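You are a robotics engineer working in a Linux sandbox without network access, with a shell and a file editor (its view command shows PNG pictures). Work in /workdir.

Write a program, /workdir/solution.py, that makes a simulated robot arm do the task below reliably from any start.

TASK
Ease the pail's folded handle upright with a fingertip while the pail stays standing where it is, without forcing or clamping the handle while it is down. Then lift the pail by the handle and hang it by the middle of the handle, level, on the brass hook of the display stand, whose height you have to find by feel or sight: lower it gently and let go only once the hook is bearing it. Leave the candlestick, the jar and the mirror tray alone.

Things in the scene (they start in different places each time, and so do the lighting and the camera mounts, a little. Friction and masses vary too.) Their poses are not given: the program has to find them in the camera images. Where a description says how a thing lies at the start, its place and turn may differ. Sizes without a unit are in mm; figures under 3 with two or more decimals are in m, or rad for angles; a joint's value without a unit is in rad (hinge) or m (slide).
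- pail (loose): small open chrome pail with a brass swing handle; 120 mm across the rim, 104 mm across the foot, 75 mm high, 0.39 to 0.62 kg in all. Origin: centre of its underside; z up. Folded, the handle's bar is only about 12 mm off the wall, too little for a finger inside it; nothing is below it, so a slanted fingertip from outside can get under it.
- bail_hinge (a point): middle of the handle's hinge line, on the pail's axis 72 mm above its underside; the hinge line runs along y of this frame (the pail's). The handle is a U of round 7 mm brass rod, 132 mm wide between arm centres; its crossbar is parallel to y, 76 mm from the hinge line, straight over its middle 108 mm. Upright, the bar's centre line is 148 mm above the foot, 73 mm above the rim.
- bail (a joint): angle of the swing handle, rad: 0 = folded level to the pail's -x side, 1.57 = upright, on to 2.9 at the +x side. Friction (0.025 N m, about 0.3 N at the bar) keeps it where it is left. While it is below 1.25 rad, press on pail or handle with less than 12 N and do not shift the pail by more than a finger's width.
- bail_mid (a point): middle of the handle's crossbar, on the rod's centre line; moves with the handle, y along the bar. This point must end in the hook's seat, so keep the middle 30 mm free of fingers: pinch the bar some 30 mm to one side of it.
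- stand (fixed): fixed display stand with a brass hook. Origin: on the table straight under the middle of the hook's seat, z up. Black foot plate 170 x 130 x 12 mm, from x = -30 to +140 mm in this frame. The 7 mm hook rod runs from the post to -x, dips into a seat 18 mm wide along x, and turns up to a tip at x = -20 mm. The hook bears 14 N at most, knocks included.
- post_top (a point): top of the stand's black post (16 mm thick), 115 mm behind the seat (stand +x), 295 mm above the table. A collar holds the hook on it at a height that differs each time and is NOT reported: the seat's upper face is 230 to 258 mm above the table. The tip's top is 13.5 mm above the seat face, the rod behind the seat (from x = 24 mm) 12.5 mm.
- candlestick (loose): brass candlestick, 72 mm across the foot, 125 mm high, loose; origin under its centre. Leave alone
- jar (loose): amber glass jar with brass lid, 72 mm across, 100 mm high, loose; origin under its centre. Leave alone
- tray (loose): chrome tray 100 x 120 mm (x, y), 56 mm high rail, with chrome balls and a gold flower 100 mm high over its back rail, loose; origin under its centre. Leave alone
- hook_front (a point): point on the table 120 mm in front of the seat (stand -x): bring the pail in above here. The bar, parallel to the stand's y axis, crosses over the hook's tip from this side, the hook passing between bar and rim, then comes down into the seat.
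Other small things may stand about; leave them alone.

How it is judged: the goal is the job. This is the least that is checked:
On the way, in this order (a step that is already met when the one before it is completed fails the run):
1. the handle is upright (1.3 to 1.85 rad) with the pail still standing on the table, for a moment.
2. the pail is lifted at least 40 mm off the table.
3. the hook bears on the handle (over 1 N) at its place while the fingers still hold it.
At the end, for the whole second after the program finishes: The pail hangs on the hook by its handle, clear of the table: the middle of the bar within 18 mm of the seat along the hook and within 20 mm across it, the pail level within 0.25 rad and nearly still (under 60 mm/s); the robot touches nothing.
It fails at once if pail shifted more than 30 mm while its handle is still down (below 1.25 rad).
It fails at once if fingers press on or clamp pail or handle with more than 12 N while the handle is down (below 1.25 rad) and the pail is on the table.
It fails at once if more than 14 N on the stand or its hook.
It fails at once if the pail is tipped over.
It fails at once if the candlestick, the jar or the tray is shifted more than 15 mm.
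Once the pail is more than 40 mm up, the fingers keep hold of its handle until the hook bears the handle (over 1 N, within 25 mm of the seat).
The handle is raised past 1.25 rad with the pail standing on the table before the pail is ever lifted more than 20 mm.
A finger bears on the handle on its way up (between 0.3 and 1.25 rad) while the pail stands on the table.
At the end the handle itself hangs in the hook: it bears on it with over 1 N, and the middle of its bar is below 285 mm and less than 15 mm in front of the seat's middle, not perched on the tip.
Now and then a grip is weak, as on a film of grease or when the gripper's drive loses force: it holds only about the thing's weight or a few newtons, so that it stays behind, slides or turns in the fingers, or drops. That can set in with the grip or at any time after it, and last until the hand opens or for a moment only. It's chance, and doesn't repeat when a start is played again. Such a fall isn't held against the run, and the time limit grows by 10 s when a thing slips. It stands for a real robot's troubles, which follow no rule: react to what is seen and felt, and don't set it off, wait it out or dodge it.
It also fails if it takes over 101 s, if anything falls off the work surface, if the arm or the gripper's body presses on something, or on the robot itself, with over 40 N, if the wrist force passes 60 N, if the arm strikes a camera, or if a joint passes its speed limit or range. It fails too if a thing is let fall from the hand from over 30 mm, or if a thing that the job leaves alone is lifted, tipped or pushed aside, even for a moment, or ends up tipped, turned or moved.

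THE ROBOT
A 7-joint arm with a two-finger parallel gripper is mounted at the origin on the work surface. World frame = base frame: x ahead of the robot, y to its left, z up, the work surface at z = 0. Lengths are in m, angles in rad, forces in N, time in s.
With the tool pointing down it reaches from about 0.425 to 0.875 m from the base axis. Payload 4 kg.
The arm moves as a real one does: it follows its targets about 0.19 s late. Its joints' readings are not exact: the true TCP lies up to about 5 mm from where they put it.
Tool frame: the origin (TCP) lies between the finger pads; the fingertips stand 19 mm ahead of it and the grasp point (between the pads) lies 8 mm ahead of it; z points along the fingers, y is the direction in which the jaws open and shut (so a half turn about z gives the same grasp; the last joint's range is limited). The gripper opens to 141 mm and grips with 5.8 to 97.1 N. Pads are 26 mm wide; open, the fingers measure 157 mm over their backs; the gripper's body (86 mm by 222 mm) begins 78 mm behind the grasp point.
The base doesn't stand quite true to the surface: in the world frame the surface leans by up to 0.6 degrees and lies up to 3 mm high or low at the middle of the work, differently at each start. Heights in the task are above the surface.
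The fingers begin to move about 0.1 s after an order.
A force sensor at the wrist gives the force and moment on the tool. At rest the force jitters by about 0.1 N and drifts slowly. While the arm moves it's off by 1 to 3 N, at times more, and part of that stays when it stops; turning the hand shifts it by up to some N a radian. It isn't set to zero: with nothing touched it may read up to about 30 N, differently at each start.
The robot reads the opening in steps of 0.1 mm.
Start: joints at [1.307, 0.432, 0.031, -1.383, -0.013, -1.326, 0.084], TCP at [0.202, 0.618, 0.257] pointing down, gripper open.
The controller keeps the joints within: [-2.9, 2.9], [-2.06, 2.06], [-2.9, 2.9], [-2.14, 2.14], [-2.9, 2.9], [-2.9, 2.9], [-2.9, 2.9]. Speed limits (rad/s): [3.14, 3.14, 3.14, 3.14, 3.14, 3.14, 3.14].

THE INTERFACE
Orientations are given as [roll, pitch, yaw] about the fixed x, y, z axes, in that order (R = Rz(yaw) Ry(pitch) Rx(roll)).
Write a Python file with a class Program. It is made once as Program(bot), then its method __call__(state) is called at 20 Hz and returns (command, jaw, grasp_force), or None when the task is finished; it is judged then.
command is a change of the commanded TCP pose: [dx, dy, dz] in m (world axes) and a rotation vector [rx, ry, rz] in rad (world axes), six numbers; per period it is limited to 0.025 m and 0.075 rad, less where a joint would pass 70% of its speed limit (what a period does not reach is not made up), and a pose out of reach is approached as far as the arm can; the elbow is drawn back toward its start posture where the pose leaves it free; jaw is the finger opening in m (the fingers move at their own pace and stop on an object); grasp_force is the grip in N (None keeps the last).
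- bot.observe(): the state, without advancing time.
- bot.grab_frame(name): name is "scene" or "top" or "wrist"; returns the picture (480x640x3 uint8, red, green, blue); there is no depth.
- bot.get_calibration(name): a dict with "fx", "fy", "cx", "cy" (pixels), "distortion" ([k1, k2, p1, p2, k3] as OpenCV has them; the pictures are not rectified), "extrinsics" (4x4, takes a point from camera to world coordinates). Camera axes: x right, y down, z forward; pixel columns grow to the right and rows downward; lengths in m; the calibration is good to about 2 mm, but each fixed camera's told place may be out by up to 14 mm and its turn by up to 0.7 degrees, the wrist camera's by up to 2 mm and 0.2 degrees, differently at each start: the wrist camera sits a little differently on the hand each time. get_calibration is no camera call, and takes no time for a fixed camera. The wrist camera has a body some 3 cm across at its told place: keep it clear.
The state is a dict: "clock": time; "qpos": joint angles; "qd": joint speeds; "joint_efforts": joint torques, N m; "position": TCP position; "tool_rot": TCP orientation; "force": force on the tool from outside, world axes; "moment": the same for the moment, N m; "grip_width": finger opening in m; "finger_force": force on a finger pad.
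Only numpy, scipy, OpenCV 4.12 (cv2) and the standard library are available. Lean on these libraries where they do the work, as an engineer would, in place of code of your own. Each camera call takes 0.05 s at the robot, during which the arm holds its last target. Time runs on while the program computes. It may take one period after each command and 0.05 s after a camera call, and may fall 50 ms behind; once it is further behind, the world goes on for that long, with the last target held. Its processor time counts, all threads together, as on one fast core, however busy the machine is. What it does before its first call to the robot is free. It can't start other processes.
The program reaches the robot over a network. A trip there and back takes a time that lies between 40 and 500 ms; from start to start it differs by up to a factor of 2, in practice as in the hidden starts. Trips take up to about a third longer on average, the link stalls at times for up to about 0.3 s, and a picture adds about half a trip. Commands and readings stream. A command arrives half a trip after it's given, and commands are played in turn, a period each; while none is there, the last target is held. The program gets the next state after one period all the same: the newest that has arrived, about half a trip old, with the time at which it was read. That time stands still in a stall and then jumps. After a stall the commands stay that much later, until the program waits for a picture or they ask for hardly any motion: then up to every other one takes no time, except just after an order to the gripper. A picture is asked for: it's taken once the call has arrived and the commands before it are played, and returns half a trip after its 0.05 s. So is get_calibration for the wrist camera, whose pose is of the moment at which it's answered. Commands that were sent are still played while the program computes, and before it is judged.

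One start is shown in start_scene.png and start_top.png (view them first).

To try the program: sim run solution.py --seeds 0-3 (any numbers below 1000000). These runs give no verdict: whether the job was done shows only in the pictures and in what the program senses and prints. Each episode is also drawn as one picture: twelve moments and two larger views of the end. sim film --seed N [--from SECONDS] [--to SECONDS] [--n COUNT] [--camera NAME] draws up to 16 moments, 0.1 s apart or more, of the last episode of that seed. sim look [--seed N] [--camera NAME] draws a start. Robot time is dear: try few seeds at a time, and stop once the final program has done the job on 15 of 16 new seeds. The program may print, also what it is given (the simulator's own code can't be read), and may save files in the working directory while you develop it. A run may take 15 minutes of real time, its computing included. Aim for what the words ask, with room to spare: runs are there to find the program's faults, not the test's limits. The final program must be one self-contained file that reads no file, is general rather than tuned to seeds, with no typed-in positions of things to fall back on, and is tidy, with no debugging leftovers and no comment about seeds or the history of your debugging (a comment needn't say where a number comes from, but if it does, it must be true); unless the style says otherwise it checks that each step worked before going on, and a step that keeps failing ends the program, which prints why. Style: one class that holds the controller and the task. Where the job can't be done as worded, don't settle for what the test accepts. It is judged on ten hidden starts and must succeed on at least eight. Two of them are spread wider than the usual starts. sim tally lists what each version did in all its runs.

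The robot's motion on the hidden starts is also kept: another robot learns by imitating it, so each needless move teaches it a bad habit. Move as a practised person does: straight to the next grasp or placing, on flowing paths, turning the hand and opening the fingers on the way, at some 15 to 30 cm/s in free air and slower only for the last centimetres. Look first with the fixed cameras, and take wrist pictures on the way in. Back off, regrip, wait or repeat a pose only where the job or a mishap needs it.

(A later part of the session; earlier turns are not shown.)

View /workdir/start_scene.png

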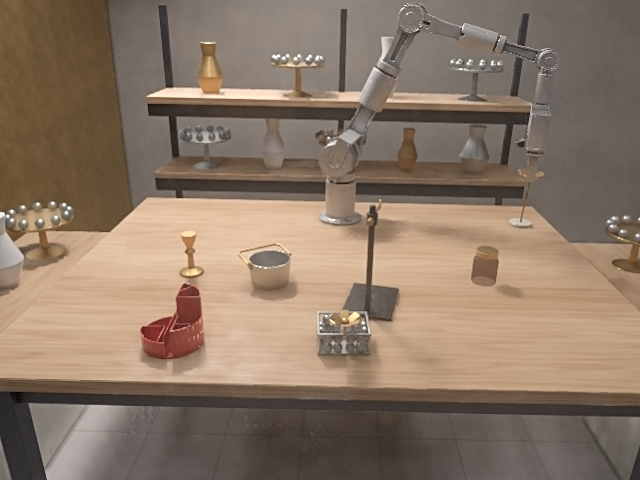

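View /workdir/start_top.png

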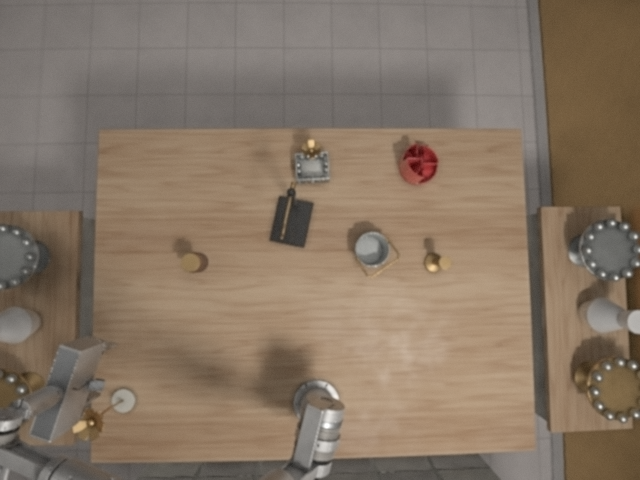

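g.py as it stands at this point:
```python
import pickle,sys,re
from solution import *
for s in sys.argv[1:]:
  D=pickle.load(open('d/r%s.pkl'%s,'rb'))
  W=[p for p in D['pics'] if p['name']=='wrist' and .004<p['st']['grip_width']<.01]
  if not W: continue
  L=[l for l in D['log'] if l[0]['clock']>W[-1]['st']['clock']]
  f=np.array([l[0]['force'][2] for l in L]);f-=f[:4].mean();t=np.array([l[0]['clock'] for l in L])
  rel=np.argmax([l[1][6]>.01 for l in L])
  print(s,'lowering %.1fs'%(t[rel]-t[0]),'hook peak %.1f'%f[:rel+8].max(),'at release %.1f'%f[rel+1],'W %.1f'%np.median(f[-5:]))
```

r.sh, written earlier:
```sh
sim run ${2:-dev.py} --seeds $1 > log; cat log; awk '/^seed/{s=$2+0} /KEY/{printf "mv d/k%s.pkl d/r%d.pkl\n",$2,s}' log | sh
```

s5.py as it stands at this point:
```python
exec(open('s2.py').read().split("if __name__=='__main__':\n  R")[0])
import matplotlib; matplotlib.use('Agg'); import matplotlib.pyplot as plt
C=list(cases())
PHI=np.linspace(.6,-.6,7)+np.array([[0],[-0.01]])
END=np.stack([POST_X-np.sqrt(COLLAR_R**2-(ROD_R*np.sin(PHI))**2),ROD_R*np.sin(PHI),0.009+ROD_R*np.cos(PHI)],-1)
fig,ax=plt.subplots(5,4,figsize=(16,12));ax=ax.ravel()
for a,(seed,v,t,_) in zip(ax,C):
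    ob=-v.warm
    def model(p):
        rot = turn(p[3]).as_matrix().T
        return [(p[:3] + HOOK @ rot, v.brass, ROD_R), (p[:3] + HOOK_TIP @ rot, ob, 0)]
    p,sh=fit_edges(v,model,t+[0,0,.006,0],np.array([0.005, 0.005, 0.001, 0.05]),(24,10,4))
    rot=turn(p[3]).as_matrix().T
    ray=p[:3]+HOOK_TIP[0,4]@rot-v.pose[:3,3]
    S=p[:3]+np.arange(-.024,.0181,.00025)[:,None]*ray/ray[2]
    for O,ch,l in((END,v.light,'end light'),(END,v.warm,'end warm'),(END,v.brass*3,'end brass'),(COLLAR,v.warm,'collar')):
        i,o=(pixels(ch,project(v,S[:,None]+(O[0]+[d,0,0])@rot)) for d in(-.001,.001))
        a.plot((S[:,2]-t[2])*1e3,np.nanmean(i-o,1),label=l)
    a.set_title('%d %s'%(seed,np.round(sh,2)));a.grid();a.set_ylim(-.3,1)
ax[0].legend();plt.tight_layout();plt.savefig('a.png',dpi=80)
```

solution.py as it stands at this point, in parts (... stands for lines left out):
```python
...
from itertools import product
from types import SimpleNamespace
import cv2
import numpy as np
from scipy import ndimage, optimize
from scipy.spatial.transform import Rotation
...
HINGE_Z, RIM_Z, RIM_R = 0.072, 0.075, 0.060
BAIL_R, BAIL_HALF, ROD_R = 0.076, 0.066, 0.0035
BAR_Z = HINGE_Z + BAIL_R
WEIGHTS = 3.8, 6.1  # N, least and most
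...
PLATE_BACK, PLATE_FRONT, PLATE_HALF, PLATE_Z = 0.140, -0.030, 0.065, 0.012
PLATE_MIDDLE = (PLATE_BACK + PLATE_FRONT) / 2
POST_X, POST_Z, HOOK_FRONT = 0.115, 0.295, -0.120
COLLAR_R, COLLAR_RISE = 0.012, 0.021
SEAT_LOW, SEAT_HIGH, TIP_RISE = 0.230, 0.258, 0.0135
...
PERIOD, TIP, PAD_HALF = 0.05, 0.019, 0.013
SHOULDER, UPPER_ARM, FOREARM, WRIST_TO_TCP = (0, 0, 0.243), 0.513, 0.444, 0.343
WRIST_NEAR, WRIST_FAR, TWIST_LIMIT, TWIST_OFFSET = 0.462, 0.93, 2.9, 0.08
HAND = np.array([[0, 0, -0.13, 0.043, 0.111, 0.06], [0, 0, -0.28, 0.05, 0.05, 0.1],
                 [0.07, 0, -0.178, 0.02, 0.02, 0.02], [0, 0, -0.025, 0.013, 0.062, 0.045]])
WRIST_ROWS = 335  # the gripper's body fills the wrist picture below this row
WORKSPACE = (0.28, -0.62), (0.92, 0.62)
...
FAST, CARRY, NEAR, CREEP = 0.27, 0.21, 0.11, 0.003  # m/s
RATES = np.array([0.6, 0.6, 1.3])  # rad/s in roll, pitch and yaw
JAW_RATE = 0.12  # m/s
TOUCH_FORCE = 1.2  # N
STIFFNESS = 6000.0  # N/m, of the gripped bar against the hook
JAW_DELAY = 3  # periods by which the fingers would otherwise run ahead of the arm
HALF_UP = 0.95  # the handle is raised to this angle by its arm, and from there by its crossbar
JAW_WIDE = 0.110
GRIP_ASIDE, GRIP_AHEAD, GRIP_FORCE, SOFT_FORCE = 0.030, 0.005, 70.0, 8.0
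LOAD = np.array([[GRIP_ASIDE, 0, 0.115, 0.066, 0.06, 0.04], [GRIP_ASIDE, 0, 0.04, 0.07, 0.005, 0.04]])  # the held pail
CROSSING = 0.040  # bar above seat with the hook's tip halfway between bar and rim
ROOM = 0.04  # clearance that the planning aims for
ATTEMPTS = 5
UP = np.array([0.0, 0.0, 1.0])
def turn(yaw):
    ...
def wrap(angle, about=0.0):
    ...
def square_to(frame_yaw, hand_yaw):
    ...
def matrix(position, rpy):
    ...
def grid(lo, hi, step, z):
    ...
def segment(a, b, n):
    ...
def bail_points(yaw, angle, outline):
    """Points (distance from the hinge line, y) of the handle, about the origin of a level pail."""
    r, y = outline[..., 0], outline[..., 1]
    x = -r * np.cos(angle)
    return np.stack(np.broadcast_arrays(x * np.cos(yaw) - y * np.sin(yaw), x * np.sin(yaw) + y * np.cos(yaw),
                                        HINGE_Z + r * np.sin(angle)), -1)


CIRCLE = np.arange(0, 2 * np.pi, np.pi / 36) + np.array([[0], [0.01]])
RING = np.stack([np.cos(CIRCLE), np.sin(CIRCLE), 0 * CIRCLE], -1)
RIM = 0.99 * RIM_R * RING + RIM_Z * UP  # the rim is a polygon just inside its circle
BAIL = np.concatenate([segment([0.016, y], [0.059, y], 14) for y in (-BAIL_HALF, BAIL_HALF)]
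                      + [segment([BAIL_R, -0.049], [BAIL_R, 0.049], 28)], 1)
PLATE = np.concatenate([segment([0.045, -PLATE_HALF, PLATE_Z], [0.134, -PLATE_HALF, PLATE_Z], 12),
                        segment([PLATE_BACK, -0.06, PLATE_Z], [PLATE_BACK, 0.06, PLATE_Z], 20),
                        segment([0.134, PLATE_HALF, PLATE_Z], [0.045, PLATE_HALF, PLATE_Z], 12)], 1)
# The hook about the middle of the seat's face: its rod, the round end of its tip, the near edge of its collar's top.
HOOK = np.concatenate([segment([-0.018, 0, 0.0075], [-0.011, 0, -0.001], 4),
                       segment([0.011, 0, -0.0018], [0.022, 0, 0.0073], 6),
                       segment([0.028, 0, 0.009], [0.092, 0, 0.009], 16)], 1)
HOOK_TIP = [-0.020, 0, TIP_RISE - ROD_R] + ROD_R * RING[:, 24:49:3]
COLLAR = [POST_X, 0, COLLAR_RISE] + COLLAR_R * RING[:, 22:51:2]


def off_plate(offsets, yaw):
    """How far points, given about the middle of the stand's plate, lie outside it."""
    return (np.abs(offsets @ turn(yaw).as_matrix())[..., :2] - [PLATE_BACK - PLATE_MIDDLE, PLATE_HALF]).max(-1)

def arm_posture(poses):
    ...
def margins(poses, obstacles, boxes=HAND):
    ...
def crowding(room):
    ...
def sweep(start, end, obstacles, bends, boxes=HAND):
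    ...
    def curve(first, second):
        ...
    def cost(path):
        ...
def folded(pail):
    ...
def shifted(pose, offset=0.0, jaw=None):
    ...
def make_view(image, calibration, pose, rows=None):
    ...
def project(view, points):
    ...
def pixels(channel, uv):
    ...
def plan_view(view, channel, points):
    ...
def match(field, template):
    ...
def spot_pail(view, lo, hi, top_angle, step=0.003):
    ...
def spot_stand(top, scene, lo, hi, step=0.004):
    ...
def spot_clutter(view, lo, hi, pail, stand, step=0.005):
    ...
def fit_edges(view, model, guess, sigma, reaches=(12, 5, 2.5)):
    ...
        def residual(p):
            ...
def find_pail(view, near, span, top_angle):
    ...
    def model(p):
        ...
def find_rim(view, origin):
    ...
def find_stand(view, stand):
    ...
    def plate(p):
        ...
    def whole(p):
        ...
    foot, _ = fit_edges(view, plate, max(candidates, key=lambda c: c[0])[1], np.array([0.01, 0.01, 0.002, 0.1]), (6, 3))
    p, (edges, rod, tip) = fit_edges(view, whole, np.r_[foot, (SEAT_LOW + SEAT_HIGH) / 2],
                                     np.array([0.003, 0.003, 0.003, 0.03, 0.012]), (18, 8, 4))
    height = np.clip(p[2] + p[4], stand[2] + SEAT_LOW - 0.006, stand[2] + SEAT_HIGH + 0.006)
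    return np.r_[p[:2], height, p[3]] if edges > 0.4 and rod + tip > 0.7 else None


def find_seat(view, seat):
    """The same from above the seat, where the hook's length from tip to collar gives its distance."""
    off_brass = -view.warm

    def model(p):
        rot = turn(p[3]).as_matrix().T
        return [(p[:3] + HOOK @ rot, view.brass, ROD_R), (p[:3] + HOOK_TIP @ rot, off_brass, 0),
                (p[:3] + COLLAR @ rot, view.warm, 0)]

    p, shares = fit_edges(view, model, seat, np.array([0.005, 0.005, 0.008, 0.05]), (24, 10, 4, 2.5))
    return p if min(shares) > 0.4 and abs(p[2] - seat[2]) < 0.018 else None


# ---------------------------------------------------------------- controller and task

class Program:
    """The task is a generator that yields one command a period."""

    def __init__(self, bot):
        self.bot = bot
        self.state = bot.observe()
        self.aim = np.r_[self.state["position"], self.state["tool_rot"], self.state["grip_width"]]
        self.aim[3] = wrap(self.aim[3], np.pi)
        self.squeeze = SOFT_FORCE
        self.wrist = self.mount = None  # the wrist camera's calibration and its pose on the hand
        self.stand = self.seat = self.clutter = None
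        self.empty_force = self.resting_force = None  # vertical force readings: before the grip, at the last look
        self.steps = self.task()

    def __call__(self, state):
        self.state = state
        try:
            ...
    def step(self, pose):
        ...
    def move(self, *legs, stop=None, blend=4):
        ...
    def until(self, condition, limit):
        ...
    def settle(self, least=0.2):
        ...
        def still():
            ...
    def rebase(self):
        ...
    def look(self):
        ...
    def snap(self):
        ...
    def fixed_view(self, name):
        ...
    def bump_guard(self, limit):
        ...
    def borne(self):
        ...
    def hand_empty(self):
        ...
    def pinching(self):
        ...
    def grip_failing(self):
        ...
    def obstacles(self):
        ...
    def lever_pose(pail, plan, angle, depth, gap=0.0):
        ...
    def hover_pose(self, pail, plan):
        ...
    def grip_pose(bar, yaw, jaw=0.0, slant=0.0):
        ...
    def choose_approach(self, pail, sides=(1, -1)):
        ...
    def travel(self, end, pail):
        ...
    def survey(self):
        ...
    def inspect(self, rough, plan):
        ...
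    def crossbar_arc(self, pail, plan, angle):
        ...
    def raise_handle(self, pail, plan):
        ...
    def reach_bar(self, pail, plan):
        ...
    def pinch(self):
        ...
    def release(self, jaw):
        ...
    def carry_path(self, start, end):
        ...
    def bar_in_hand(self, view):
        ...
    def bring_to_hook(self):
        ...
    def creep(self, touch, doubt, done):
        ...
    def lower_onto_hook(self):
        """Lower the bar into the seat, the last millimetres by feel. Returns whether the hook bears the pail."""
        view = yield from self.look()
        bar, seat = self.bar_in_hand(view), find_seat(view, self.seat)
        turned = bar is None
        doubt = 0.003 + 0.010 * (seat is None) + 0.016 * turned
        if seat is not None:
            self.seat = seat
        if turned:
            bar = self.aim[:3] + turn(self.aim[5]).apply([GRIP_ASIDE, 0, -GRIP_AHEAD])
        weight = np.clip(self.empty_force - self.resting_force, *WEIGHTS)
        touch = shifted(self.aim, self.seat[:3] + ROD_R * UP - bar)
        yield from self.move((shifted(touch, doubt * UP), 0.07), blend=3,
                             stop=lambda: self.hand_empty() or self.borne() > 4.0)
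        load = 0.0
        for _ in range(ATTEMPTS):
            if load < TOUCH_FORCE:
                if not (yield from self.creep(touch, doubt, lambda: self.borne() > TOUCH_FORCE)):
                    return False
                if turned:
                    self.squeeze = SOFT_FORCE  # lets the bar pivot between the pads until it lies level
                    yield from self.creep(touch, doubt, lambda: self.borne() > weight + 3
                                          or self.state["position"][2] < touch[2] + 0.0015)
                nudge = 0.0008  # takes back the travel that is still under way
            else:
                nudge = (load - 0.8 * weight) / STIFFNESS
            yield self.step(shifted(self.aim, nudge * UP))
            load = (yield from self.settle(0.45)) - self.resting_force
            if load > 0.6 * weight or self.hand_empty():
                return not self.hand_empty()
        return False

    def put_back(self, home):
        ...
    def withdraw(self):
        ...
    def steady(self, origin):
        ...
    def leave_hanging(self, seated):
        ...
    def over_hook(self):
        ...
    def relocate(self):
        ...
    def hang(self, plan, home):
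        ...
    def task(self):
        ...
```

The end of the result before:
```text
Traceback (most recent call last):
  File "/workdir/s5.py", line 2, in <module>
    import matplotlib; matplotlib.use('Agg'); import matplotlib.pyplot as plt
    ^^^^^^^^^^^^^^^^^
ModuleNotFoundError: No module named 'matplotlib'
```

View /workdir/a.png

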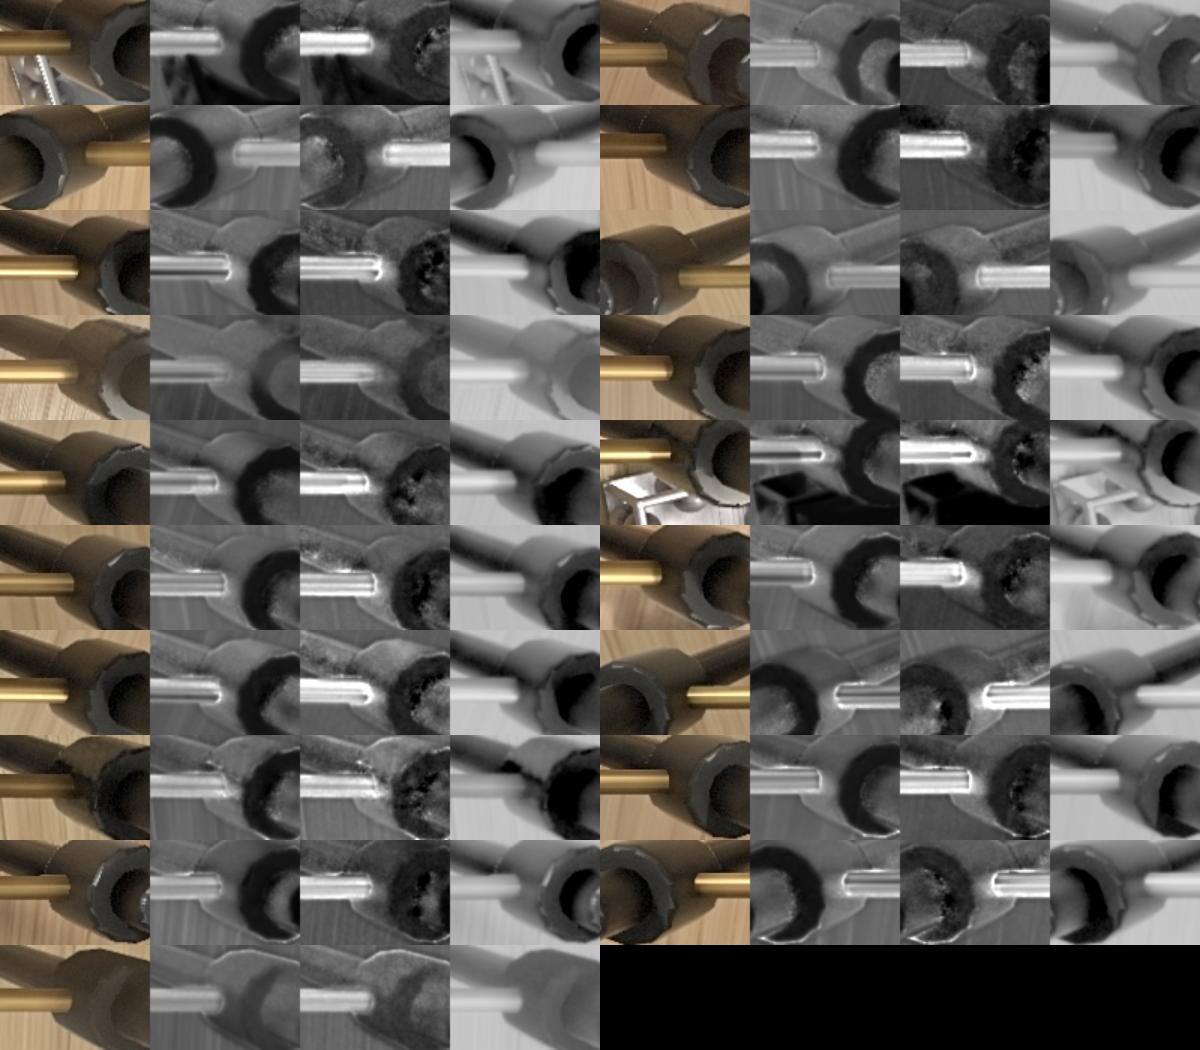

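```bash
cd /workdir && cat > s5.py <<'E'
exec(open('s2.py').read().split("if __name__=='__main__':\n  R")[0])
C=list(cases())
PHI=np.linspace(.6,-.6,7)+np.array([[0],[-0.01]])
END=np.stack([POST_X-np.sqrt(COLLAR_R**2-(ROD_R*np.sin(PHI))**2),ROD_R*np.sin(PHI),0.009+ROD_R*np.cos(PHI)],-1)
T=[]
for seed,v,t,_ in C:
    ob=-v.warm
    def model(p):
        rot = turn(p[3]).as_matrix().T
        return [(p[:3] + HOOK @ rot, v.brass, ROD_R), (p[:3] + HOOK_TIP @ rot, ob, 0)]
    p,sh=fit_edges(v,model,t+[0,0,.006,0],np.array([0.005, 0.005, 0.001, 0.05]),(24,10,4))
    rot=turn(p[3]).as_matrix().T
    ray=p[:3]+HOOK_TIP[0,4]@rot-v.pose[:3,3]
    S=p[:3]+np.arange(-.028,.0181,.00025)[:,None]*ray/ray[2]
    a=np.full((220,320,3),255,np.uint8)
    for x in(-20,-10,0,10,20):cv2.line(a,(160+7*x,0),(160+7*x,220),(200,)*3)
    cv2.line(a,(0,170),(320,170),(200,)*3)
    for O,ch,c in((END,v.light,(0,0,255)),(END,v.warm,(0,160,0)),(COLLAR,v.warm,(255,0,0))):
        i,o=(pixels(ch,project(v,S[:,None]+(O[0]+[d,0,0])@rot)) for d in(-.001,.001))
        cv2.polylines(a,[np.c_[160+7e3*(S[:,2]-t[2]),170-170*np.nan_to_num(i-o).mean(1)].astype(np.int32)],False,c)
    cv2.putText(a,'%d %s'%(seed,np.round(sh,2)),(3,12),0,.45,0);T.append(a)
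T.append(a*0)
cv2.imwrite('a.png',np.vstack([np.hstack(T[i:i+4]) for i in range(0,20,4)]))
E
python3 s5.py
```

View /workdir/a.png

```text
4 skip
5 skip
6 skip
7 skip
```

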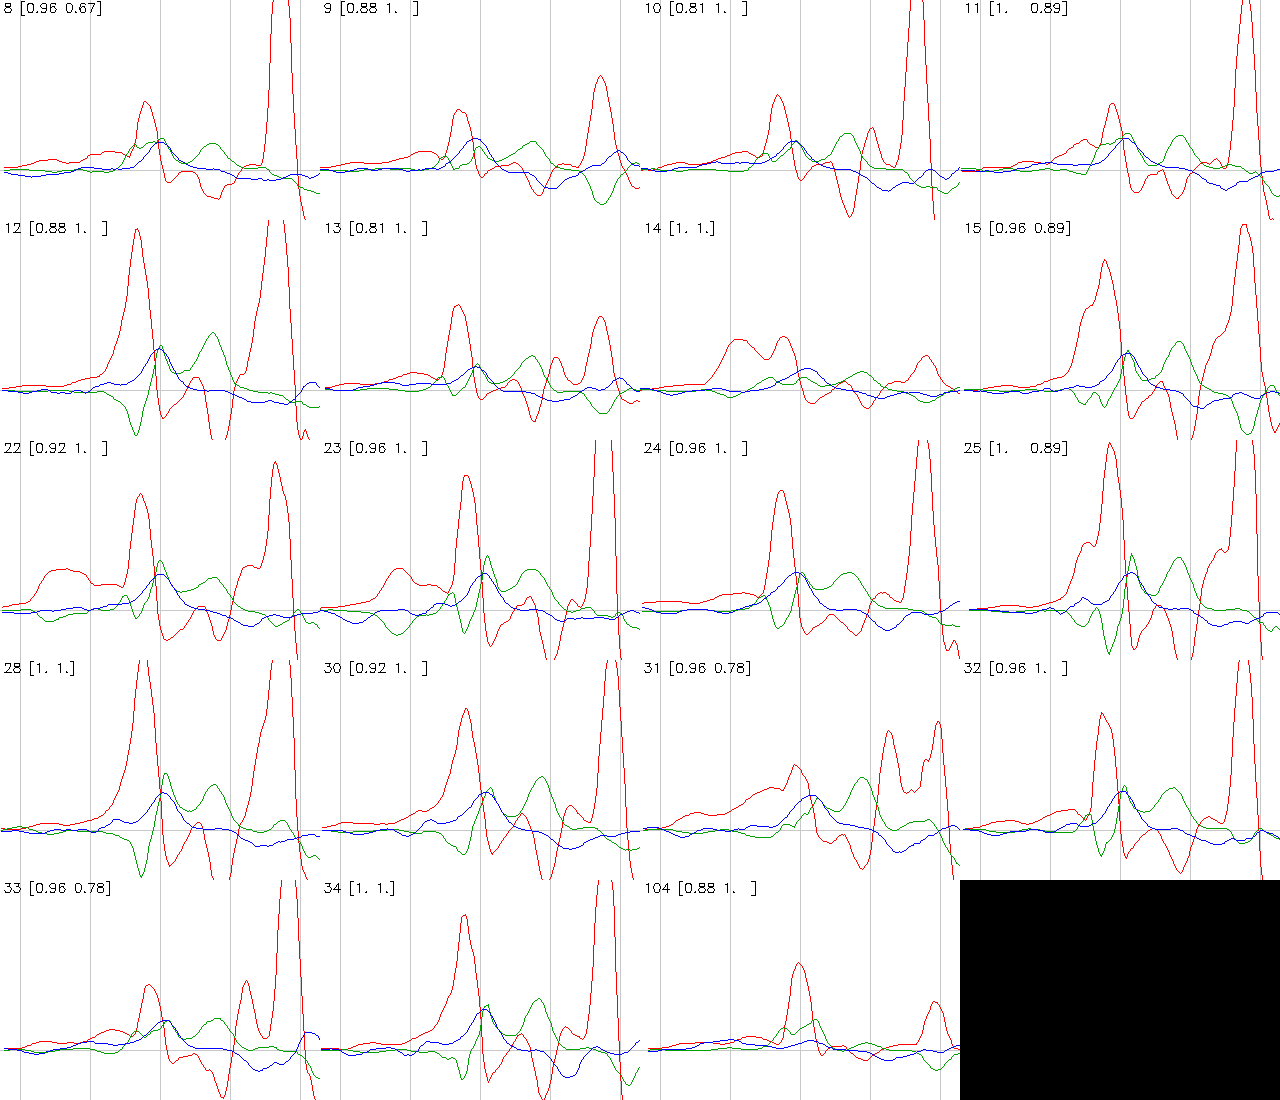

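```bash
cd /workdir && cat > s6.py <<'E'
exec(open('s2.py').read().split("if __name__=='__main__':\n  R")[0])
C=list(cases())
def fs(view,seat,ex,chf):
    off_brass = -view.warm
    def model(p):
        rot = turn(p[3]).as_matrix().T
        return [(p[:3] + HOOK @ rot, view.brass, ROD_R), (p[:3] + HOOK_TIP @ rot, off_brass, 0)]
    p,sh=fit_edges(view,model,seat,np.array([0.005, 0.005, 0.001, 0.05]),(24,10,4))
    rot=turn(p[3]).as_matrix().T
    ray=p[:3]+HOOK_TIP[0,4]@rot-view.pose[:3,3]
    rises=np.arange(-.018,.0181,.00025)
    S=p[:3]+rises[:,None]*ray/ray[2]
    END=np.array([[ex,y,.012] for y in np.linspace(-.002,.002,7)])
    sc=1
    for O,ch in((END,chf(view)),(COLLAR[0],view.warm)):
        i,o=(pixels(ch,project(view,S[:,None]+(O+[d,0,0])@rot)) for d in(-.001,.001))
        sc=sc*np.clip(np.nan_to_num(i-o).mean(1),0.01,None)
    k=sc.argmax()
    return S[k],sc[k]/sc[abs(rises-rises[k])>.004].max(),min(sh)
chs=dict(light=lambda v:v.light,lw=lambda v:v.light+v.warm,lin=lambda v:np.exp(v.light)*v.warm/100)
for n,f in chs.items():
  for ex in(.101,.1015):
    R=[];S=[];H=[]
    for seed,v,t,_ in C:
        r=[fs(v,t+[dx,dy,dz,0],ex,f) for dx,dy,dz in((0,0,-.012),(.003,.002,-.006),(0,0,0),(-.003,-.002,.006),(0,0,.012),(.003,0,.008),(-.003,0,-.008))]
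        R.append([(p[2]-t[2])*1e3 for p,_,_ in r]);S.append([x for _,x,_ in r]);H.append([x for _,_,x in r])
    R=np.array(R);S=np.array(S);m=np.median(R)
    print(n,ex,'med %.1f'%m,'outl',(abs(R-m)>3).sum(0),'sd %.2f'%R[abs(R-m)<3].std(),'minshare',np.min(H)); print('  ',np.median(R,1).round(1));print('  ',S.min(1).round(1))
E
python3 s6.py
```

```text
4 skip
5 skip
6 skip
7 skip
light 0.101 med 1.1 outl [0 0 0 1 1 1 0] sd 0.88 minshare 0.3333333333333333
   [ 0.3  0.2 -0.1  1.9  0.1  0.   1.2  1.4  0.5  1.3  0.5  2.1  1.   1.5  2.6  0.9  1.6  1.   2.7]
   [ 3.4  1.   5.   4.6  5.3  2.   3.1  9.1 13.7  9.9  3.   9.9 17.9 10.6  2.6 13.2  2.1  4.9  2.2]
light 0.1015 med 0.5 outl [0 0 0 1 1 1 0] sd 0.85 minshare 0.3333333333333333
   [-0.5 -0.3 -0.4  1.3 -0.4 -0.5  0.7  0.8  0.   0.7  0.   1.4  0.4  1.   2.   0.3  1.   0.5  2.2]
   [ 4.   1.   5.7  6.2  9.5  2.1  4.1 12.2 16.8 10.9  5.6 13.9 18.9 11.6  3.8 14.3  1.8 13.   3.2]
lw 0.101 med 1.1 outl [0 1 0 1 1 1 0] sd 0.83 minshare 0.3333333333333333
   [ 0.   0.2 -0.1  1.9  0.2  0.1  1.2  1.4  0.6  1.3  0.3  2.1  1.   1.5  2.6  0.9  1.6  1.1  2.7]
   [ 4.8  1.7  6.1  7.6  4.   2.7  3.1  9.9 11.7  8.5  2.7  9.7 12.9  8.9  3.4 11.1  1.7  4.2  4.7]
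lw 0.1015 med 0.7 outl [0 1 0 1 1 1 0] sd 0.81 minshare 0.3333333333333333
   [-0.5 -0.3 -0.4  1.4 -0.2 -0.4  0.7  1.   0.2  0.9  0.1  1.6  0.6  1.   2.1  0.5  1.1  0.8  2.2]
   [ 5.6  1.7  6.9  8.7  7.7  3.   4.  10.1 14.9  9.5  5.2 11.5 13.9 10.2  4.8 12.3  1.5 12.6  6.9]
lin 0.101 med 0.9 outl [0 0 0 0 0 0 0] sd 0.82 minshare 0.3333333333333333
   [-0.2  0.  -0.2  1.5  0.1 -0.1  0.8  1.1  0.4  1.1  0.1  1.6  0.8  1.3  2.3  0.9  1.3  0.9  2.4]
   [15.5  5.5  7.9  7.6 13.9  8.2  2.5 10.1  8.2 13.5  5.9 12.8 13.2  6.7  3.2 10.8  7.2 11.7  6.5]
lin 0.1015 med 0.5 outl [0 0 0 0 0 0 0] sd 0.81 minshare 0.3333333333333333
   [-0.5 -0.3 -0.7  1.2 -0.2 -0.5  0.5  0.8  0.1  0.7 -0.2  1.4  0.5  1.   1.9  0.4  1.   0.6  1.9]
   [19.6  7.2  9.3  9.3 14.   9.9  3.1  9.2 10.  16.3  6.1 11.6 12.5  6.3  4.1 13.9  7.8 10.6  7.6]
```

```bash
cd /workdir && cp solution.py v_before104.py && python3 - <<'E'
s=open('solution.py').read()
a=s.index('def find_seat');b=s.index('# ---------------------------------------------------------------- controller')
s=s[:a]+'''def find_seat(view, seat):
    """The same from above the seat, where the hook's length from tip to collar gives its distance.

    The end of the brass rod and the top of the collar must agree on that length, and on no other.
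    """
    off_brass, glow = -view.warm, np.exp(view.light) * view.warm / 100

    def model(p):
        rot = turn(p[3]).as_matrix().T
        return [(p[:3] + HOOK @ rot, view.brass, ROD_R), (p[:3] + HOOK_TIP @ rot, off_brass, 0)]

    p, (rod, tip) = fit_edges(view, model, seat, np.array([0.005, 0.005, 0.001, 0.05]), (24, 10, 4))
    rot = turn(p[3]).as_matrix().T
    ray = p[:3] + HOOK_TIP[0].mean(0) @ rot - view.pose[:3, 3]
    rises = np.arange(-0.018, 0.018, 0.00025)
    seats = p[:3] + rises[:, None] * ray / ray[2]
    score = 1.0
    for edge, channel in ((HOOK_ROOT, glow), (COLLAR, view.warm)):
        before, behind = (pixels(channel, project(view, seats[:, None] + (edge + [x, 0, 0]) @ rot))
                          for x in (-0.001, 0.001))
        score = score * np.clip(np.nan_to_num(before - behind).mean(1), 0.01, None)
    best = score.argmax()
    rival = score[np.abs(rises - rises[best]) > 0.004].max()
    return np.r_[seats[best], p[3]] if rod > 0.5 and tip > 0.3 and score[best] > 2 * rival else None


'''+s[b:]
s=s.replace('''# The hook about the middle of the seat's face: its rod, the round end of its tip, the near edge of its collar's top.
''','''# The hook about the middle of the seat's face: its rod, the round end of its tip, the rod's end at the collar and
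# the near edge of the collar's top.
''')
s=s.replace('''COLLAR = [POST_X, 0, COLLAR_RISE] + COLLAR_R * RING[:, 22:51:2]''','''HOOK_ROOT = np.linspace([0.1015, -0.002, 0.012], [0.1015, 0.002, 0.012], 7)
COLLAR = [POST_X, 0, COLLAR_RISE] + COLLAR_R * RING[0, 22:51:2]''')
s=s.replace("doubt = 0.003 + 0.010 * (seat is None)","doubt = 0.003 + 0.012 * (seat is None)")
open('solution.py','w').write(s)
E
cat > s7.py <<'E'
exec(open('s2.py').read().split("if __name__=='__main__':\n  R")[0])
import time
for seed,v,t,_ in cases():
    t0=time.process_time()
    r=[find_seat(v,t+[dx,dy,dz,dy*10]) for dx,dy,dz in((0,0,-.012),(.004,.003,-.006),(0,0,0),(-.004,-.003,.006),(0,0,.012),(.004,0,.008),(-.004,0,-.008))]
    print(seed,[None if p is None else round(float(p[2]-t[2])*1e3,1) for p in r],'xy sd',np.std([p[:2] for p in r if p is not None],0)*1e3,'%.3f'%((time.process_time()-t0)/7))
E
python3 s7.py; awk 'length>120' solution.py
```

```text
4 skip
5 skip
6 skip
7 skip
8 [-0.7, -0.6, -0.5, 0.5, 1.0, 0.3, -0.6] xy sd [0.2796 0.0555] 0.012
9 [-0.5, -0.4, -0.4, -0.5, -0.3, -0.3, -0.4] xy sd [0.0118 0.0349] 0.012
10 [-1.2, -0.8, -0.7, -0.6, -0.7, -0.5, -0.9] xy sd [0.1463 0.1447] 0.011
11 [1.2, 1.3, 1.4, 1.3, 1.2, 1.1, 1.1] xy sd [0.031  0.0881] 0.012
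12 [-0.3, -0.4, -0.3, -0.3, -0.1, -0.3, -0.2] xy sd [0.0243 0.0403] 0.011
13 [-0.4, -0.4, -0.4, -0.6, -0.5, -0.4, -0.4] xy sd [0.0304 0.0843] 0.011
14 [0.5, 0.4, 0.5, 0.5, 0.4, 0.5, 0.6] xy sd [0.0222 0.0793] 0.011
15 [0.9, 0.5, 0.7, 0.7, 0.8, 0.7, 0.9] xy sd [0.0478 0.0759] 0.010
22 [0.0, -0.2, 0.1, -0.1, 0.1, -0.0, -0.0] xy sd [0.0188 0.0514] 0.012
23 [0.7, 0.8, 0.7, 0.8, 0.6, 0.8, 0.9] xy sd [0.0229 0.0406] 0.011
24 [-0.2, -0.2, -0.3, -0.3, -0.2, -0.2, -0.2] xy sd [0.0177 0.0296] 0.011
25 [1.4, 1.2, 1.4, 1.3, 1.4, 1.3, 1.4] xy sd [0.0361 0.0408] 0.012
28 [0.5, 0.5, 0.6, 0.4, 0.5, 0.4, 0.5] xy sd [0.0386 0.0881] 0.010
30 [0.9, 1.0, 1.0, 1.0, 0.7, 1.1, 0.7] xy sd [0.0588 0.0368] 0.013
31 [2.1, 2.1, 2.0, 1.9, 1.8, 1.8, 1.9] xy sd [0.0151 0.1067] 0.011
32 [0.4, 0.6, 0.4, 0.5, 0.4, 0.5, 0.4] xy sd [0.0203 0.0379] 0.011
33 [1.0, 0.9, 1.0, 1.1, 1.2, 1.0, 1.0] xy sd [0.0258 0.0814] 0.011
34 [0.7, 0.0, 0.6, 0.7, 0.7, 0.6, 0.5] xy sd [0.089  0.0488] 0.011
104 [1.9, 1.9, 1.9, 2.0, 1.9, 1.9, 2.0] xy sd [0.0129 0.0522] 0.011
```

```bash
cd /workdir && sh r.sh 104 | grep -E "ran|peaks|find_s|SWING|Stead|hangs|Giv|lower|Err"; python3 g.py 104; md5sum solution.py; sim run solution.py --seeds 200-207 | tee final_b.log
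```

```text
seed 104: ran (28.64 s, 0.42 s of it while the program computed)
  peaks (forces smoothed over 0.04 s; joint_speed as a share of its limit): {'wrist_N': 4.78, 'joint_speed': 0.38}
      find_stand [ 0.5427  0.177   0.2519 -0.0546] [0.91] [0.91 0.57 0.89]
      find_seat [ 0.5415  0.1773  0.2507 -0.0553] [0.81 1.  ]
    22.38 lower_onto_hook True [0.541  0.147  0.2562] Fz 6.1
    SWING mean [-0.2  1.5  1.7] ptp [2.4 2.4 0.6]
    The pail hangs on the hook.
104 lowering 4.0s hook peak 7.8 at release 5.0 W 4.2
3ca90325312d6420901851738caf2631  solution.py
seed 200: ran (27.72 s, 0.27 s of it while the program computed)
  peaks (forces smoothed over 0.04 s; joint_speed as a share of its limit): {'wrist_N': 6.96, 'joint_speed': 0.26}
  printed:
    The pail hangs on the hook.
seed 201: ran (27.94 s, 0.31 s of it while the program computed)
  peaks (forces smoothed over 0.04 s; joint_speed as a share of its limit): {'wrist_N': 5.96, 'joint_speed': 0.31}
  printed:
    The pail hangs on the hook.
seed 202: ran (26.99 s, 0.32 s of it while the program computed)
  peaks (forces smoothed over 0.04 s; joint_speed as a share of its limit): {'wrist_N': 6.11, 'joint_speed': 0.34}
  printed:
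    The pail hangs on the hook.
seed 203: ran (26.42 s, 0.26 s of it while the program computed)
  peaks (forces smoothed over 0.04 s; joint_speed as a share of its limit): {'wrist_N': 6.36, 'joint_speed': 0.31}
  printed:
    The pail hangs on the hook.
seed 204: ran (28.56 s, 0.28 s of it while the program computed)
  peaks (forces smoothed over 0.04 s; joint_speed as a share of its limit): {'wrist_N': 6.95, 'joint_speed': 0.28}
  printed:
    The pail hangs on the hook.
seed 205: ran (27.45 s, 0.28 s of it while the program computed)
  peaks (forces smoothed over 0.04 s; joint_speed as a share of its limit): {'wrist_N': 5.25, 'joint_speed': 0.23}
  printed:
    The pail hangs on the hook.
seed 206: ran (25.49 s, 0.28 s of it while the program computed)
  peaks (forces smoothed over 0.04 s; joint_speed as a share of its limit): {'wrist_N': 6.46, 'joint_speed': 0.32}
  printed:
    The pail hangs on the hook.
seed 207: ran (27.0 s, 0.23 s of it while the program computed)
  peaks (forces smoothed over 0.04 s; joint_speed as a share of its limit): {'wrist_N': 5.78, 'joint_speed': 0.27}
  printed:
    The pail hangs on the hook.
seed 200 drawn, picture: /workdir/pics/film_96_200.png
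seed 201 drawn, picture: /workdir/pics/film_96_201.png
seed 202 drawn, picture: /workdir/pics/film_96_202.png
seed 203 drawn, picture: /workdir/pics/film_96_203.png
seed 204 drawn, picture: /workdir/pics/film_96_204.png
seed 205 drawn, picture: /workdir/pics/film_96_205.png
seed 206 drawn, picture: /workdir/pics/film_96_206.png
seed 207 drawn, picture: /workdir/pics/film_96_207.png
8 run
```

```bash
cd /workdir && sim run solution.py --seeds 208-215 | tee final_c.log
```

```text
seed 208: ran (25.92 s, 0.29 s of it while the program computed)
  peaks (forces smoothed over 0.04 s; joint_speed as a share of its limit): {'wrist_N': 6.81, 'joint_speed': 0.43}
  printed:
    The pail hangs on the hook.
seed 209: ran (27.87 s, 0.28 s of it while the program computed)
  peaks (forces smoothed over 0.04 s; joint_speed as a share of its limit): {'wrist_N': 6.09, 'joint_speed': 0.34}
  printed:
    The pail hangs on the hook.
seed 210: ran (25.49 s, 0.28 s of it while the program computed)
  peaks (forces smoothed over 0.04 s; joint_speed as a share of its limit): {'wrist_N': 6.5, 'joint_speed': 0.31}
  printed:
    The pail hangs on the hook.
seed 211: ran (28.16 s, 0.29 s of it while the program computed)
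  peaks (forces smoothed over 0.04 s; joint_speed as a share of its limit): {'wrist_N': 5.23, 'joint_speed': 0.38}
  printed:
    The pail hangs on the hook.
seed 212: ran (29.17 s, 0.2 s of it while the program computed)
  peaks (forces smoothed over 0.04 s; joint_speed as a share of its limit): {'wrist_N': 5.09, 'joint_speed': 0.38}
  printed:
    Steadying the pail.
    The pail hangs on the hook.
seed 213: ran (23.32 s, 0.23 s of it while the program computed)
  peaks (forces smoothed over 0.04 s; joint_speed as a share of its limit): {'wrist_N': 6.8, 'joint_speed': 0.3}
  printed:
    The pail hangs on the hook.
seed 214: ran (33.42 s, 0.28 s of it while the program computed)
  peaks (forces smoothed over 0.04 s; joint_speed as a share of its limit): {'wrist_N': 5.66, 'joint_speed': 0.29}
  printed:
    Steadying the pail.
    The pail hangs on the hook.
seed 215: ran (26.5 s, 0.22 s of it while the program computed)
  peaks (forces smoothed over 0.04 s; joint_speed as a share of its limit): {'wrist_N': 4.82, 'joint_speed': 0.27}
  printed:
    The pail hangs on the hook.
seed 208 drawn, picture: /workdir/pics/film_104_208.png
seed 209 drawn, picture: /workdir/pics/film_104_209.png
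seed 210 drawn, picture: /workdir/pics/film_104_210.png
seed 211 drawn, picture: /workdir/pics/film_104_211.png
seed 212 drawn, picture: /workdir/pics/film_104_212.png
seed 213 drawn, picture: /workdir/pics/film_104_213.png
seed 214 drawn, picture: /workdir/pics/film_104_214.png
seed 215 drawn, picture: /workdir/pics/film_104_215.png
8 run
```

```bash
cd /workdir && python3 - <<'E'
import cv2,glob,numpy as np
F=[glob.glob('pics/film_*_%d.png'%s)[0] for s in range(200,216)]
W=[];S=[]
for s,f in zip(range(200,216),F):
    im=cv2.imread(f)
    w=cv2.resize(im[675:1025,0:600],(360,210),interpolation=cv2.INTER_AREA);cv2.putText(w,str(s),(300,20),0,.6,(0,0,255),2);W.append(w)
    a,b=im[70:200,0:300],im[520:650,900:1200]
    d=cv2.absdiff(a,b)*2
    t=np.hstack([b,d]);cv2.putText(t,str(s),(2,14),0,.5,(0,0,255),2);S.append(t)
cv2.imwrite('a.png',np.vstack([np.hstack(W[i:i+4]) for i in range(0,16,4)]))
cv2.imwrite('b.png',np.vstack([np.hstack(S[i:i+2]) for i in range(0,16,2)]))
E
sim film --seed 212 --from 18 --to 29 --n 16 --camera wrist; sim film --seed 214 --from 21 --to 33 --n 16 --camera wrist
```

View /workdir/a.png

View /workdir/b.png

```text
picture: /workdir/pics/part_3_212.png
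picture: /workdir/pics/part_4_214.png
```

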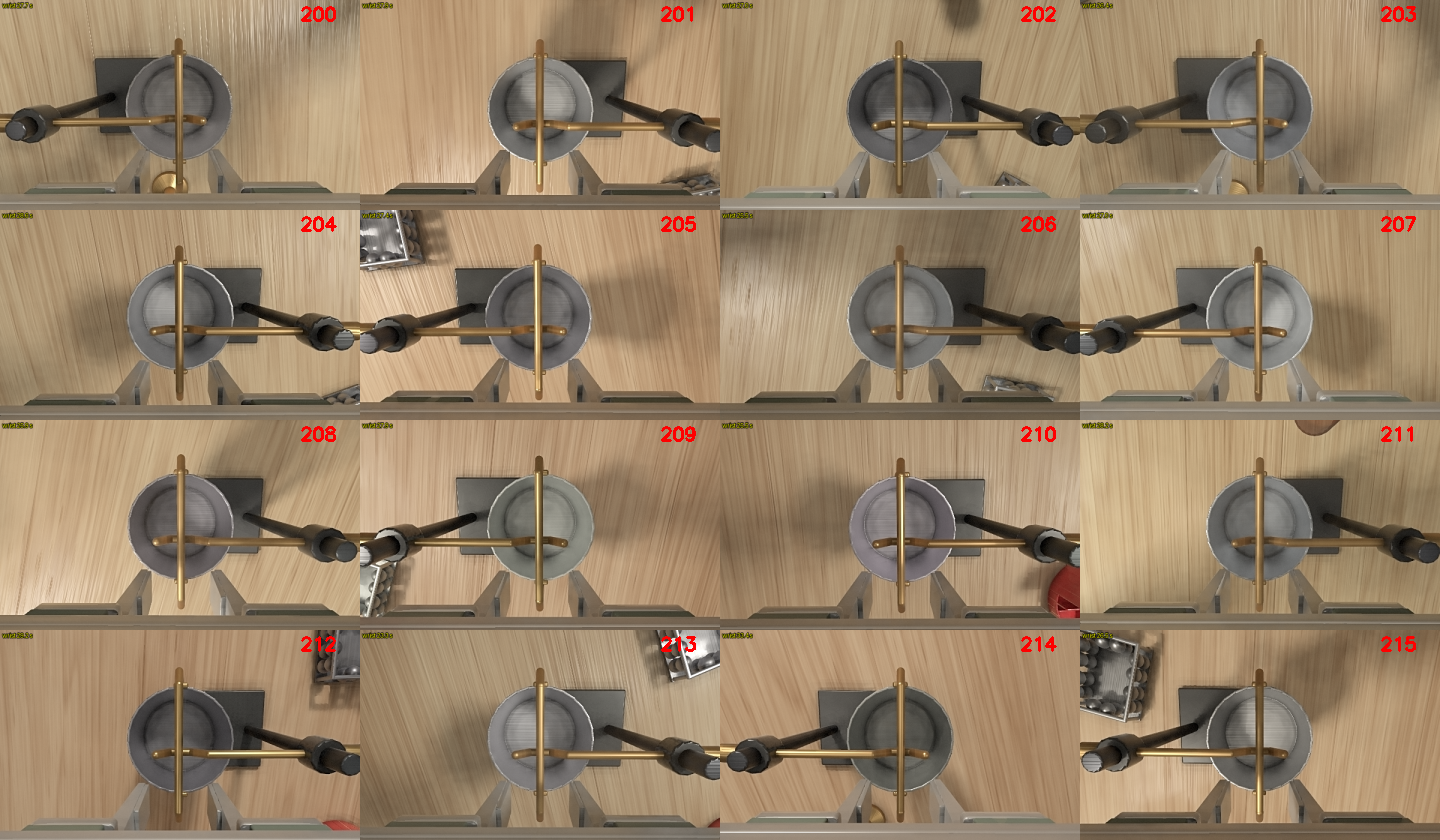

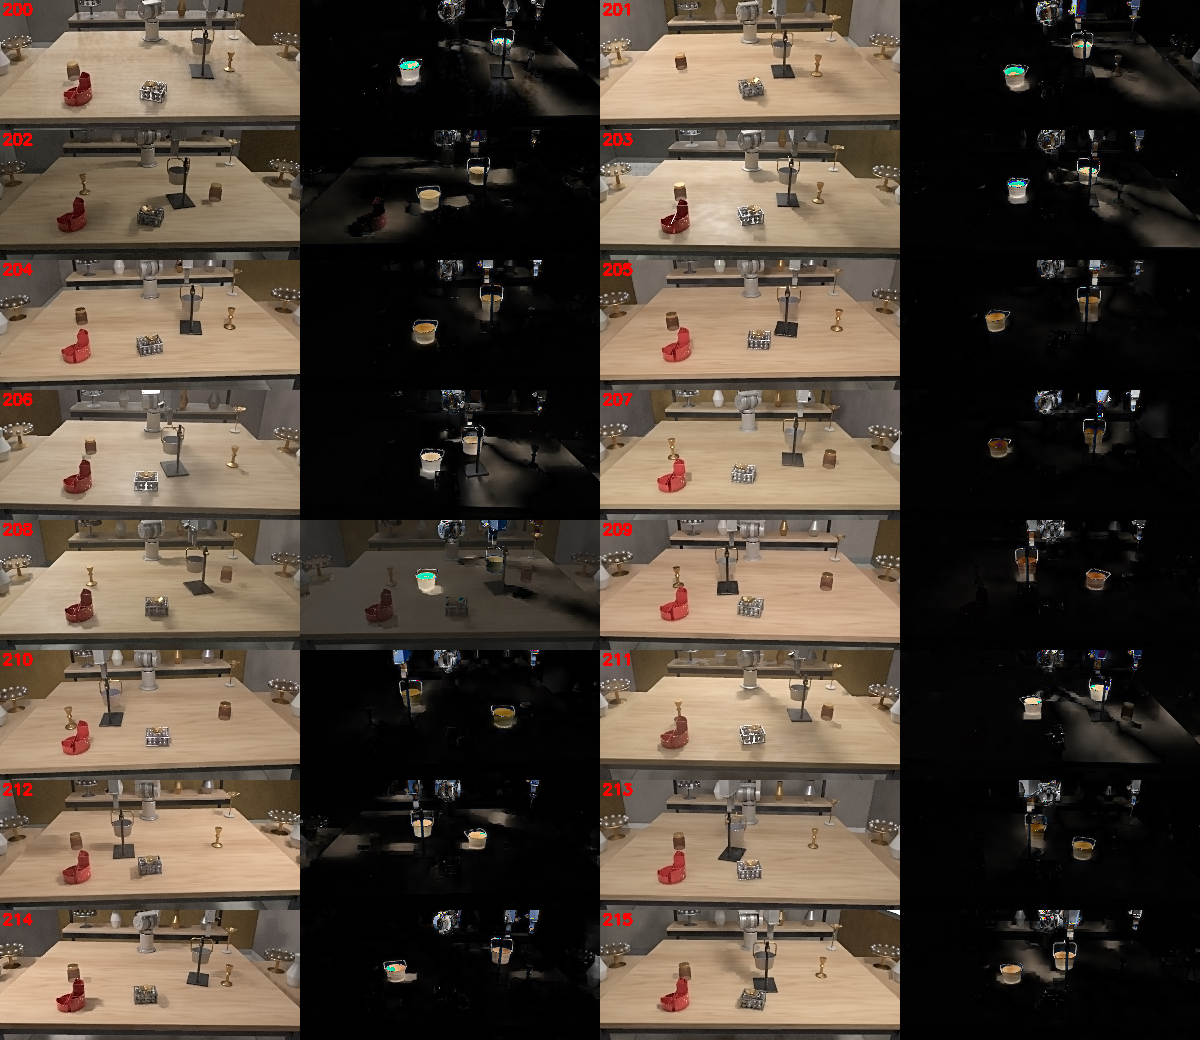

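View /workdir/pics/part_3_212.png

View /workdir/pics/part_4_214.png

```bash
cd /workdir && sim tally | tail -40
```

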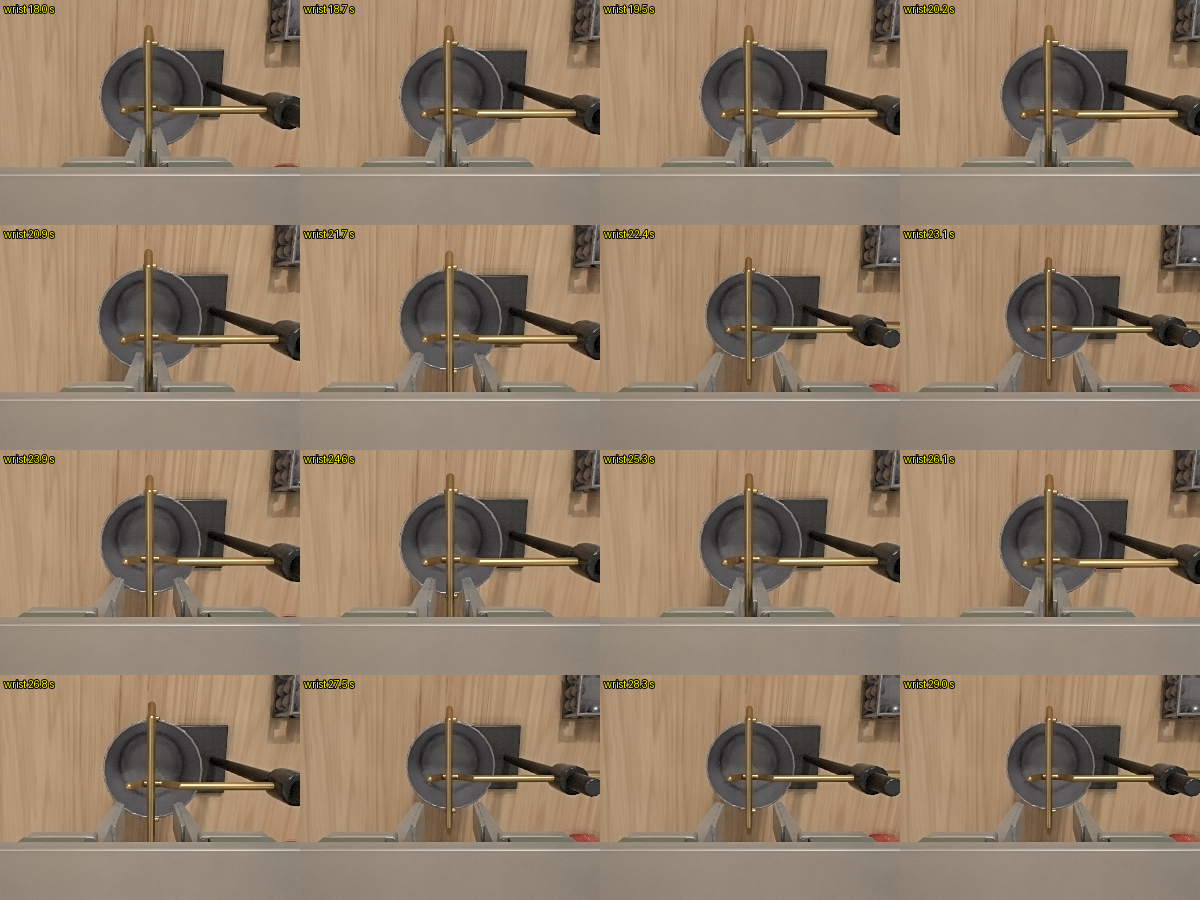

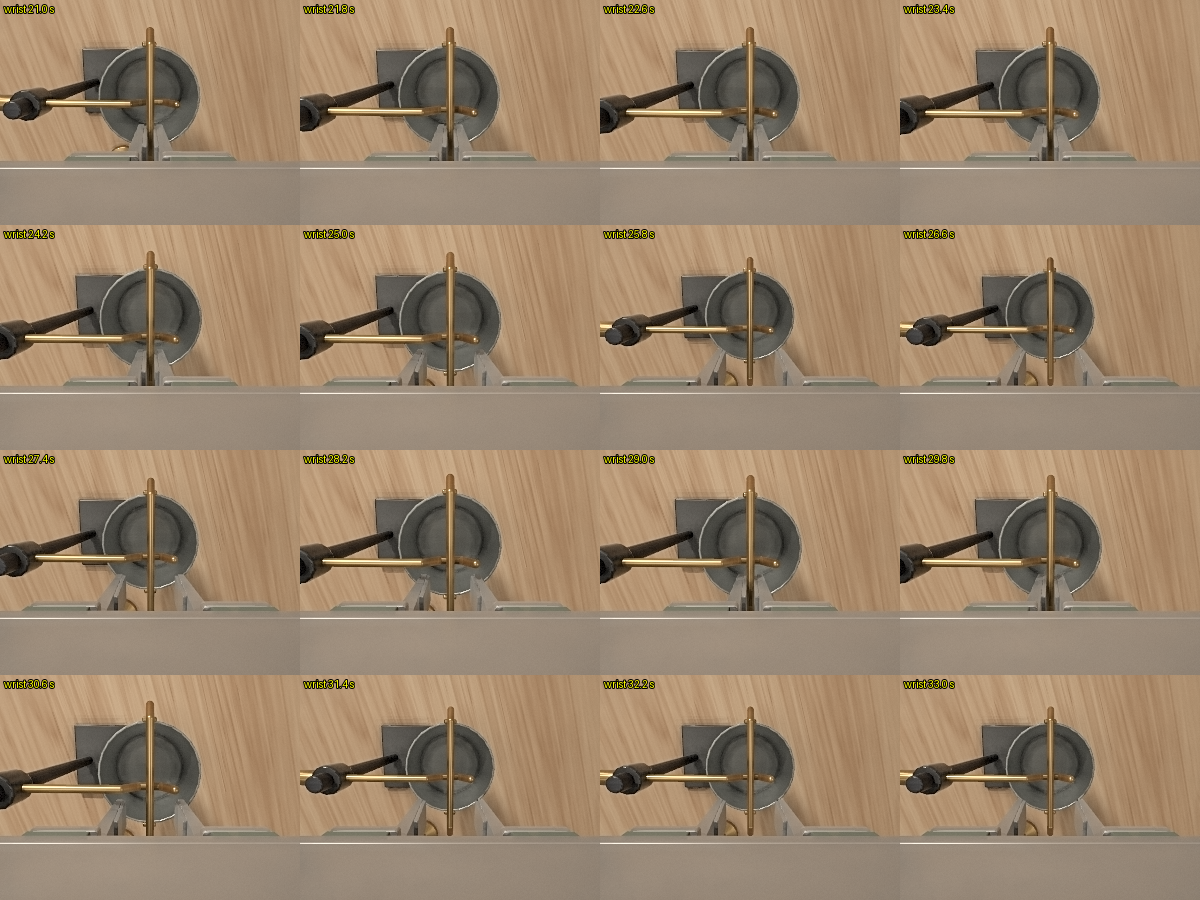

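```text
versions 1-15: 56 runs
version 16, dev3.py: 2 runs, on seeds 7; peak wrist force 2 N, highest fall 0 mm, largest shift of a thing to be left alone 0 mm
version 17, dev3.py: 1 runs, on seeds 5; peak wrist force 2 N, highest fall 0 mm, largest shift of a thing to be left alone 0 mm
version 18, inj.py: 1 runs, on seeds 20; peak wrist force 5 N, highest fall 2 mm, largest shift of a thing to be left alone 0 mm
version 19, inj.py: 1 runs, on seeds 21; peak wrist force 4 N, highest fall 0 mm, largest shift of a thing to be left alone 0 mm
version 20, dev.py: 14 runs, on seeds 22-25,28,30-34,104; peak wrist force 7 N, highest fall 0 mm, largest shift of a thing to be left alone 0 mm
version 21, inj.py: 1 runs, on seeds 26; peak wrist force 7 N, highest fall 4 mm, largest shift of a thing to be left alone 0 mm
version 22, inj.py: 1 runs, on seeds 21; peak wrist force 4 N, highest fall 0 mm, largest shift of a thing to be left alone 0 mm
version 23, inj.py: 1 runs, on seeds 27; peak wrist force 6 N, highest fall 68 mm, largest shift of a thing to be left alone 2 mm
version 24, inj.py: 1 runs, on seeds 28; peak wrist force 6 N, highest fall 3 mm, largest shift of a thing to be left alone 0 mm
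version 25, inj.py: 1 runs, on seeds 29; peak wrist force 6 N, highest fall 0 mm, largest shift of a thing to be left alone 0 mm
version 26, solution.py: 8 runs, on seeds 100-107; peak wrist force 16 N, highest fall 0 mm, largest shift of a thing to be left alone 0 mm
version 27, solution.py as it stands: 16 runs, on seeds 200-215; peak wrist force 7 N, highest fall 0 mm, largest shift of a thing to be left alone 0 mm
```

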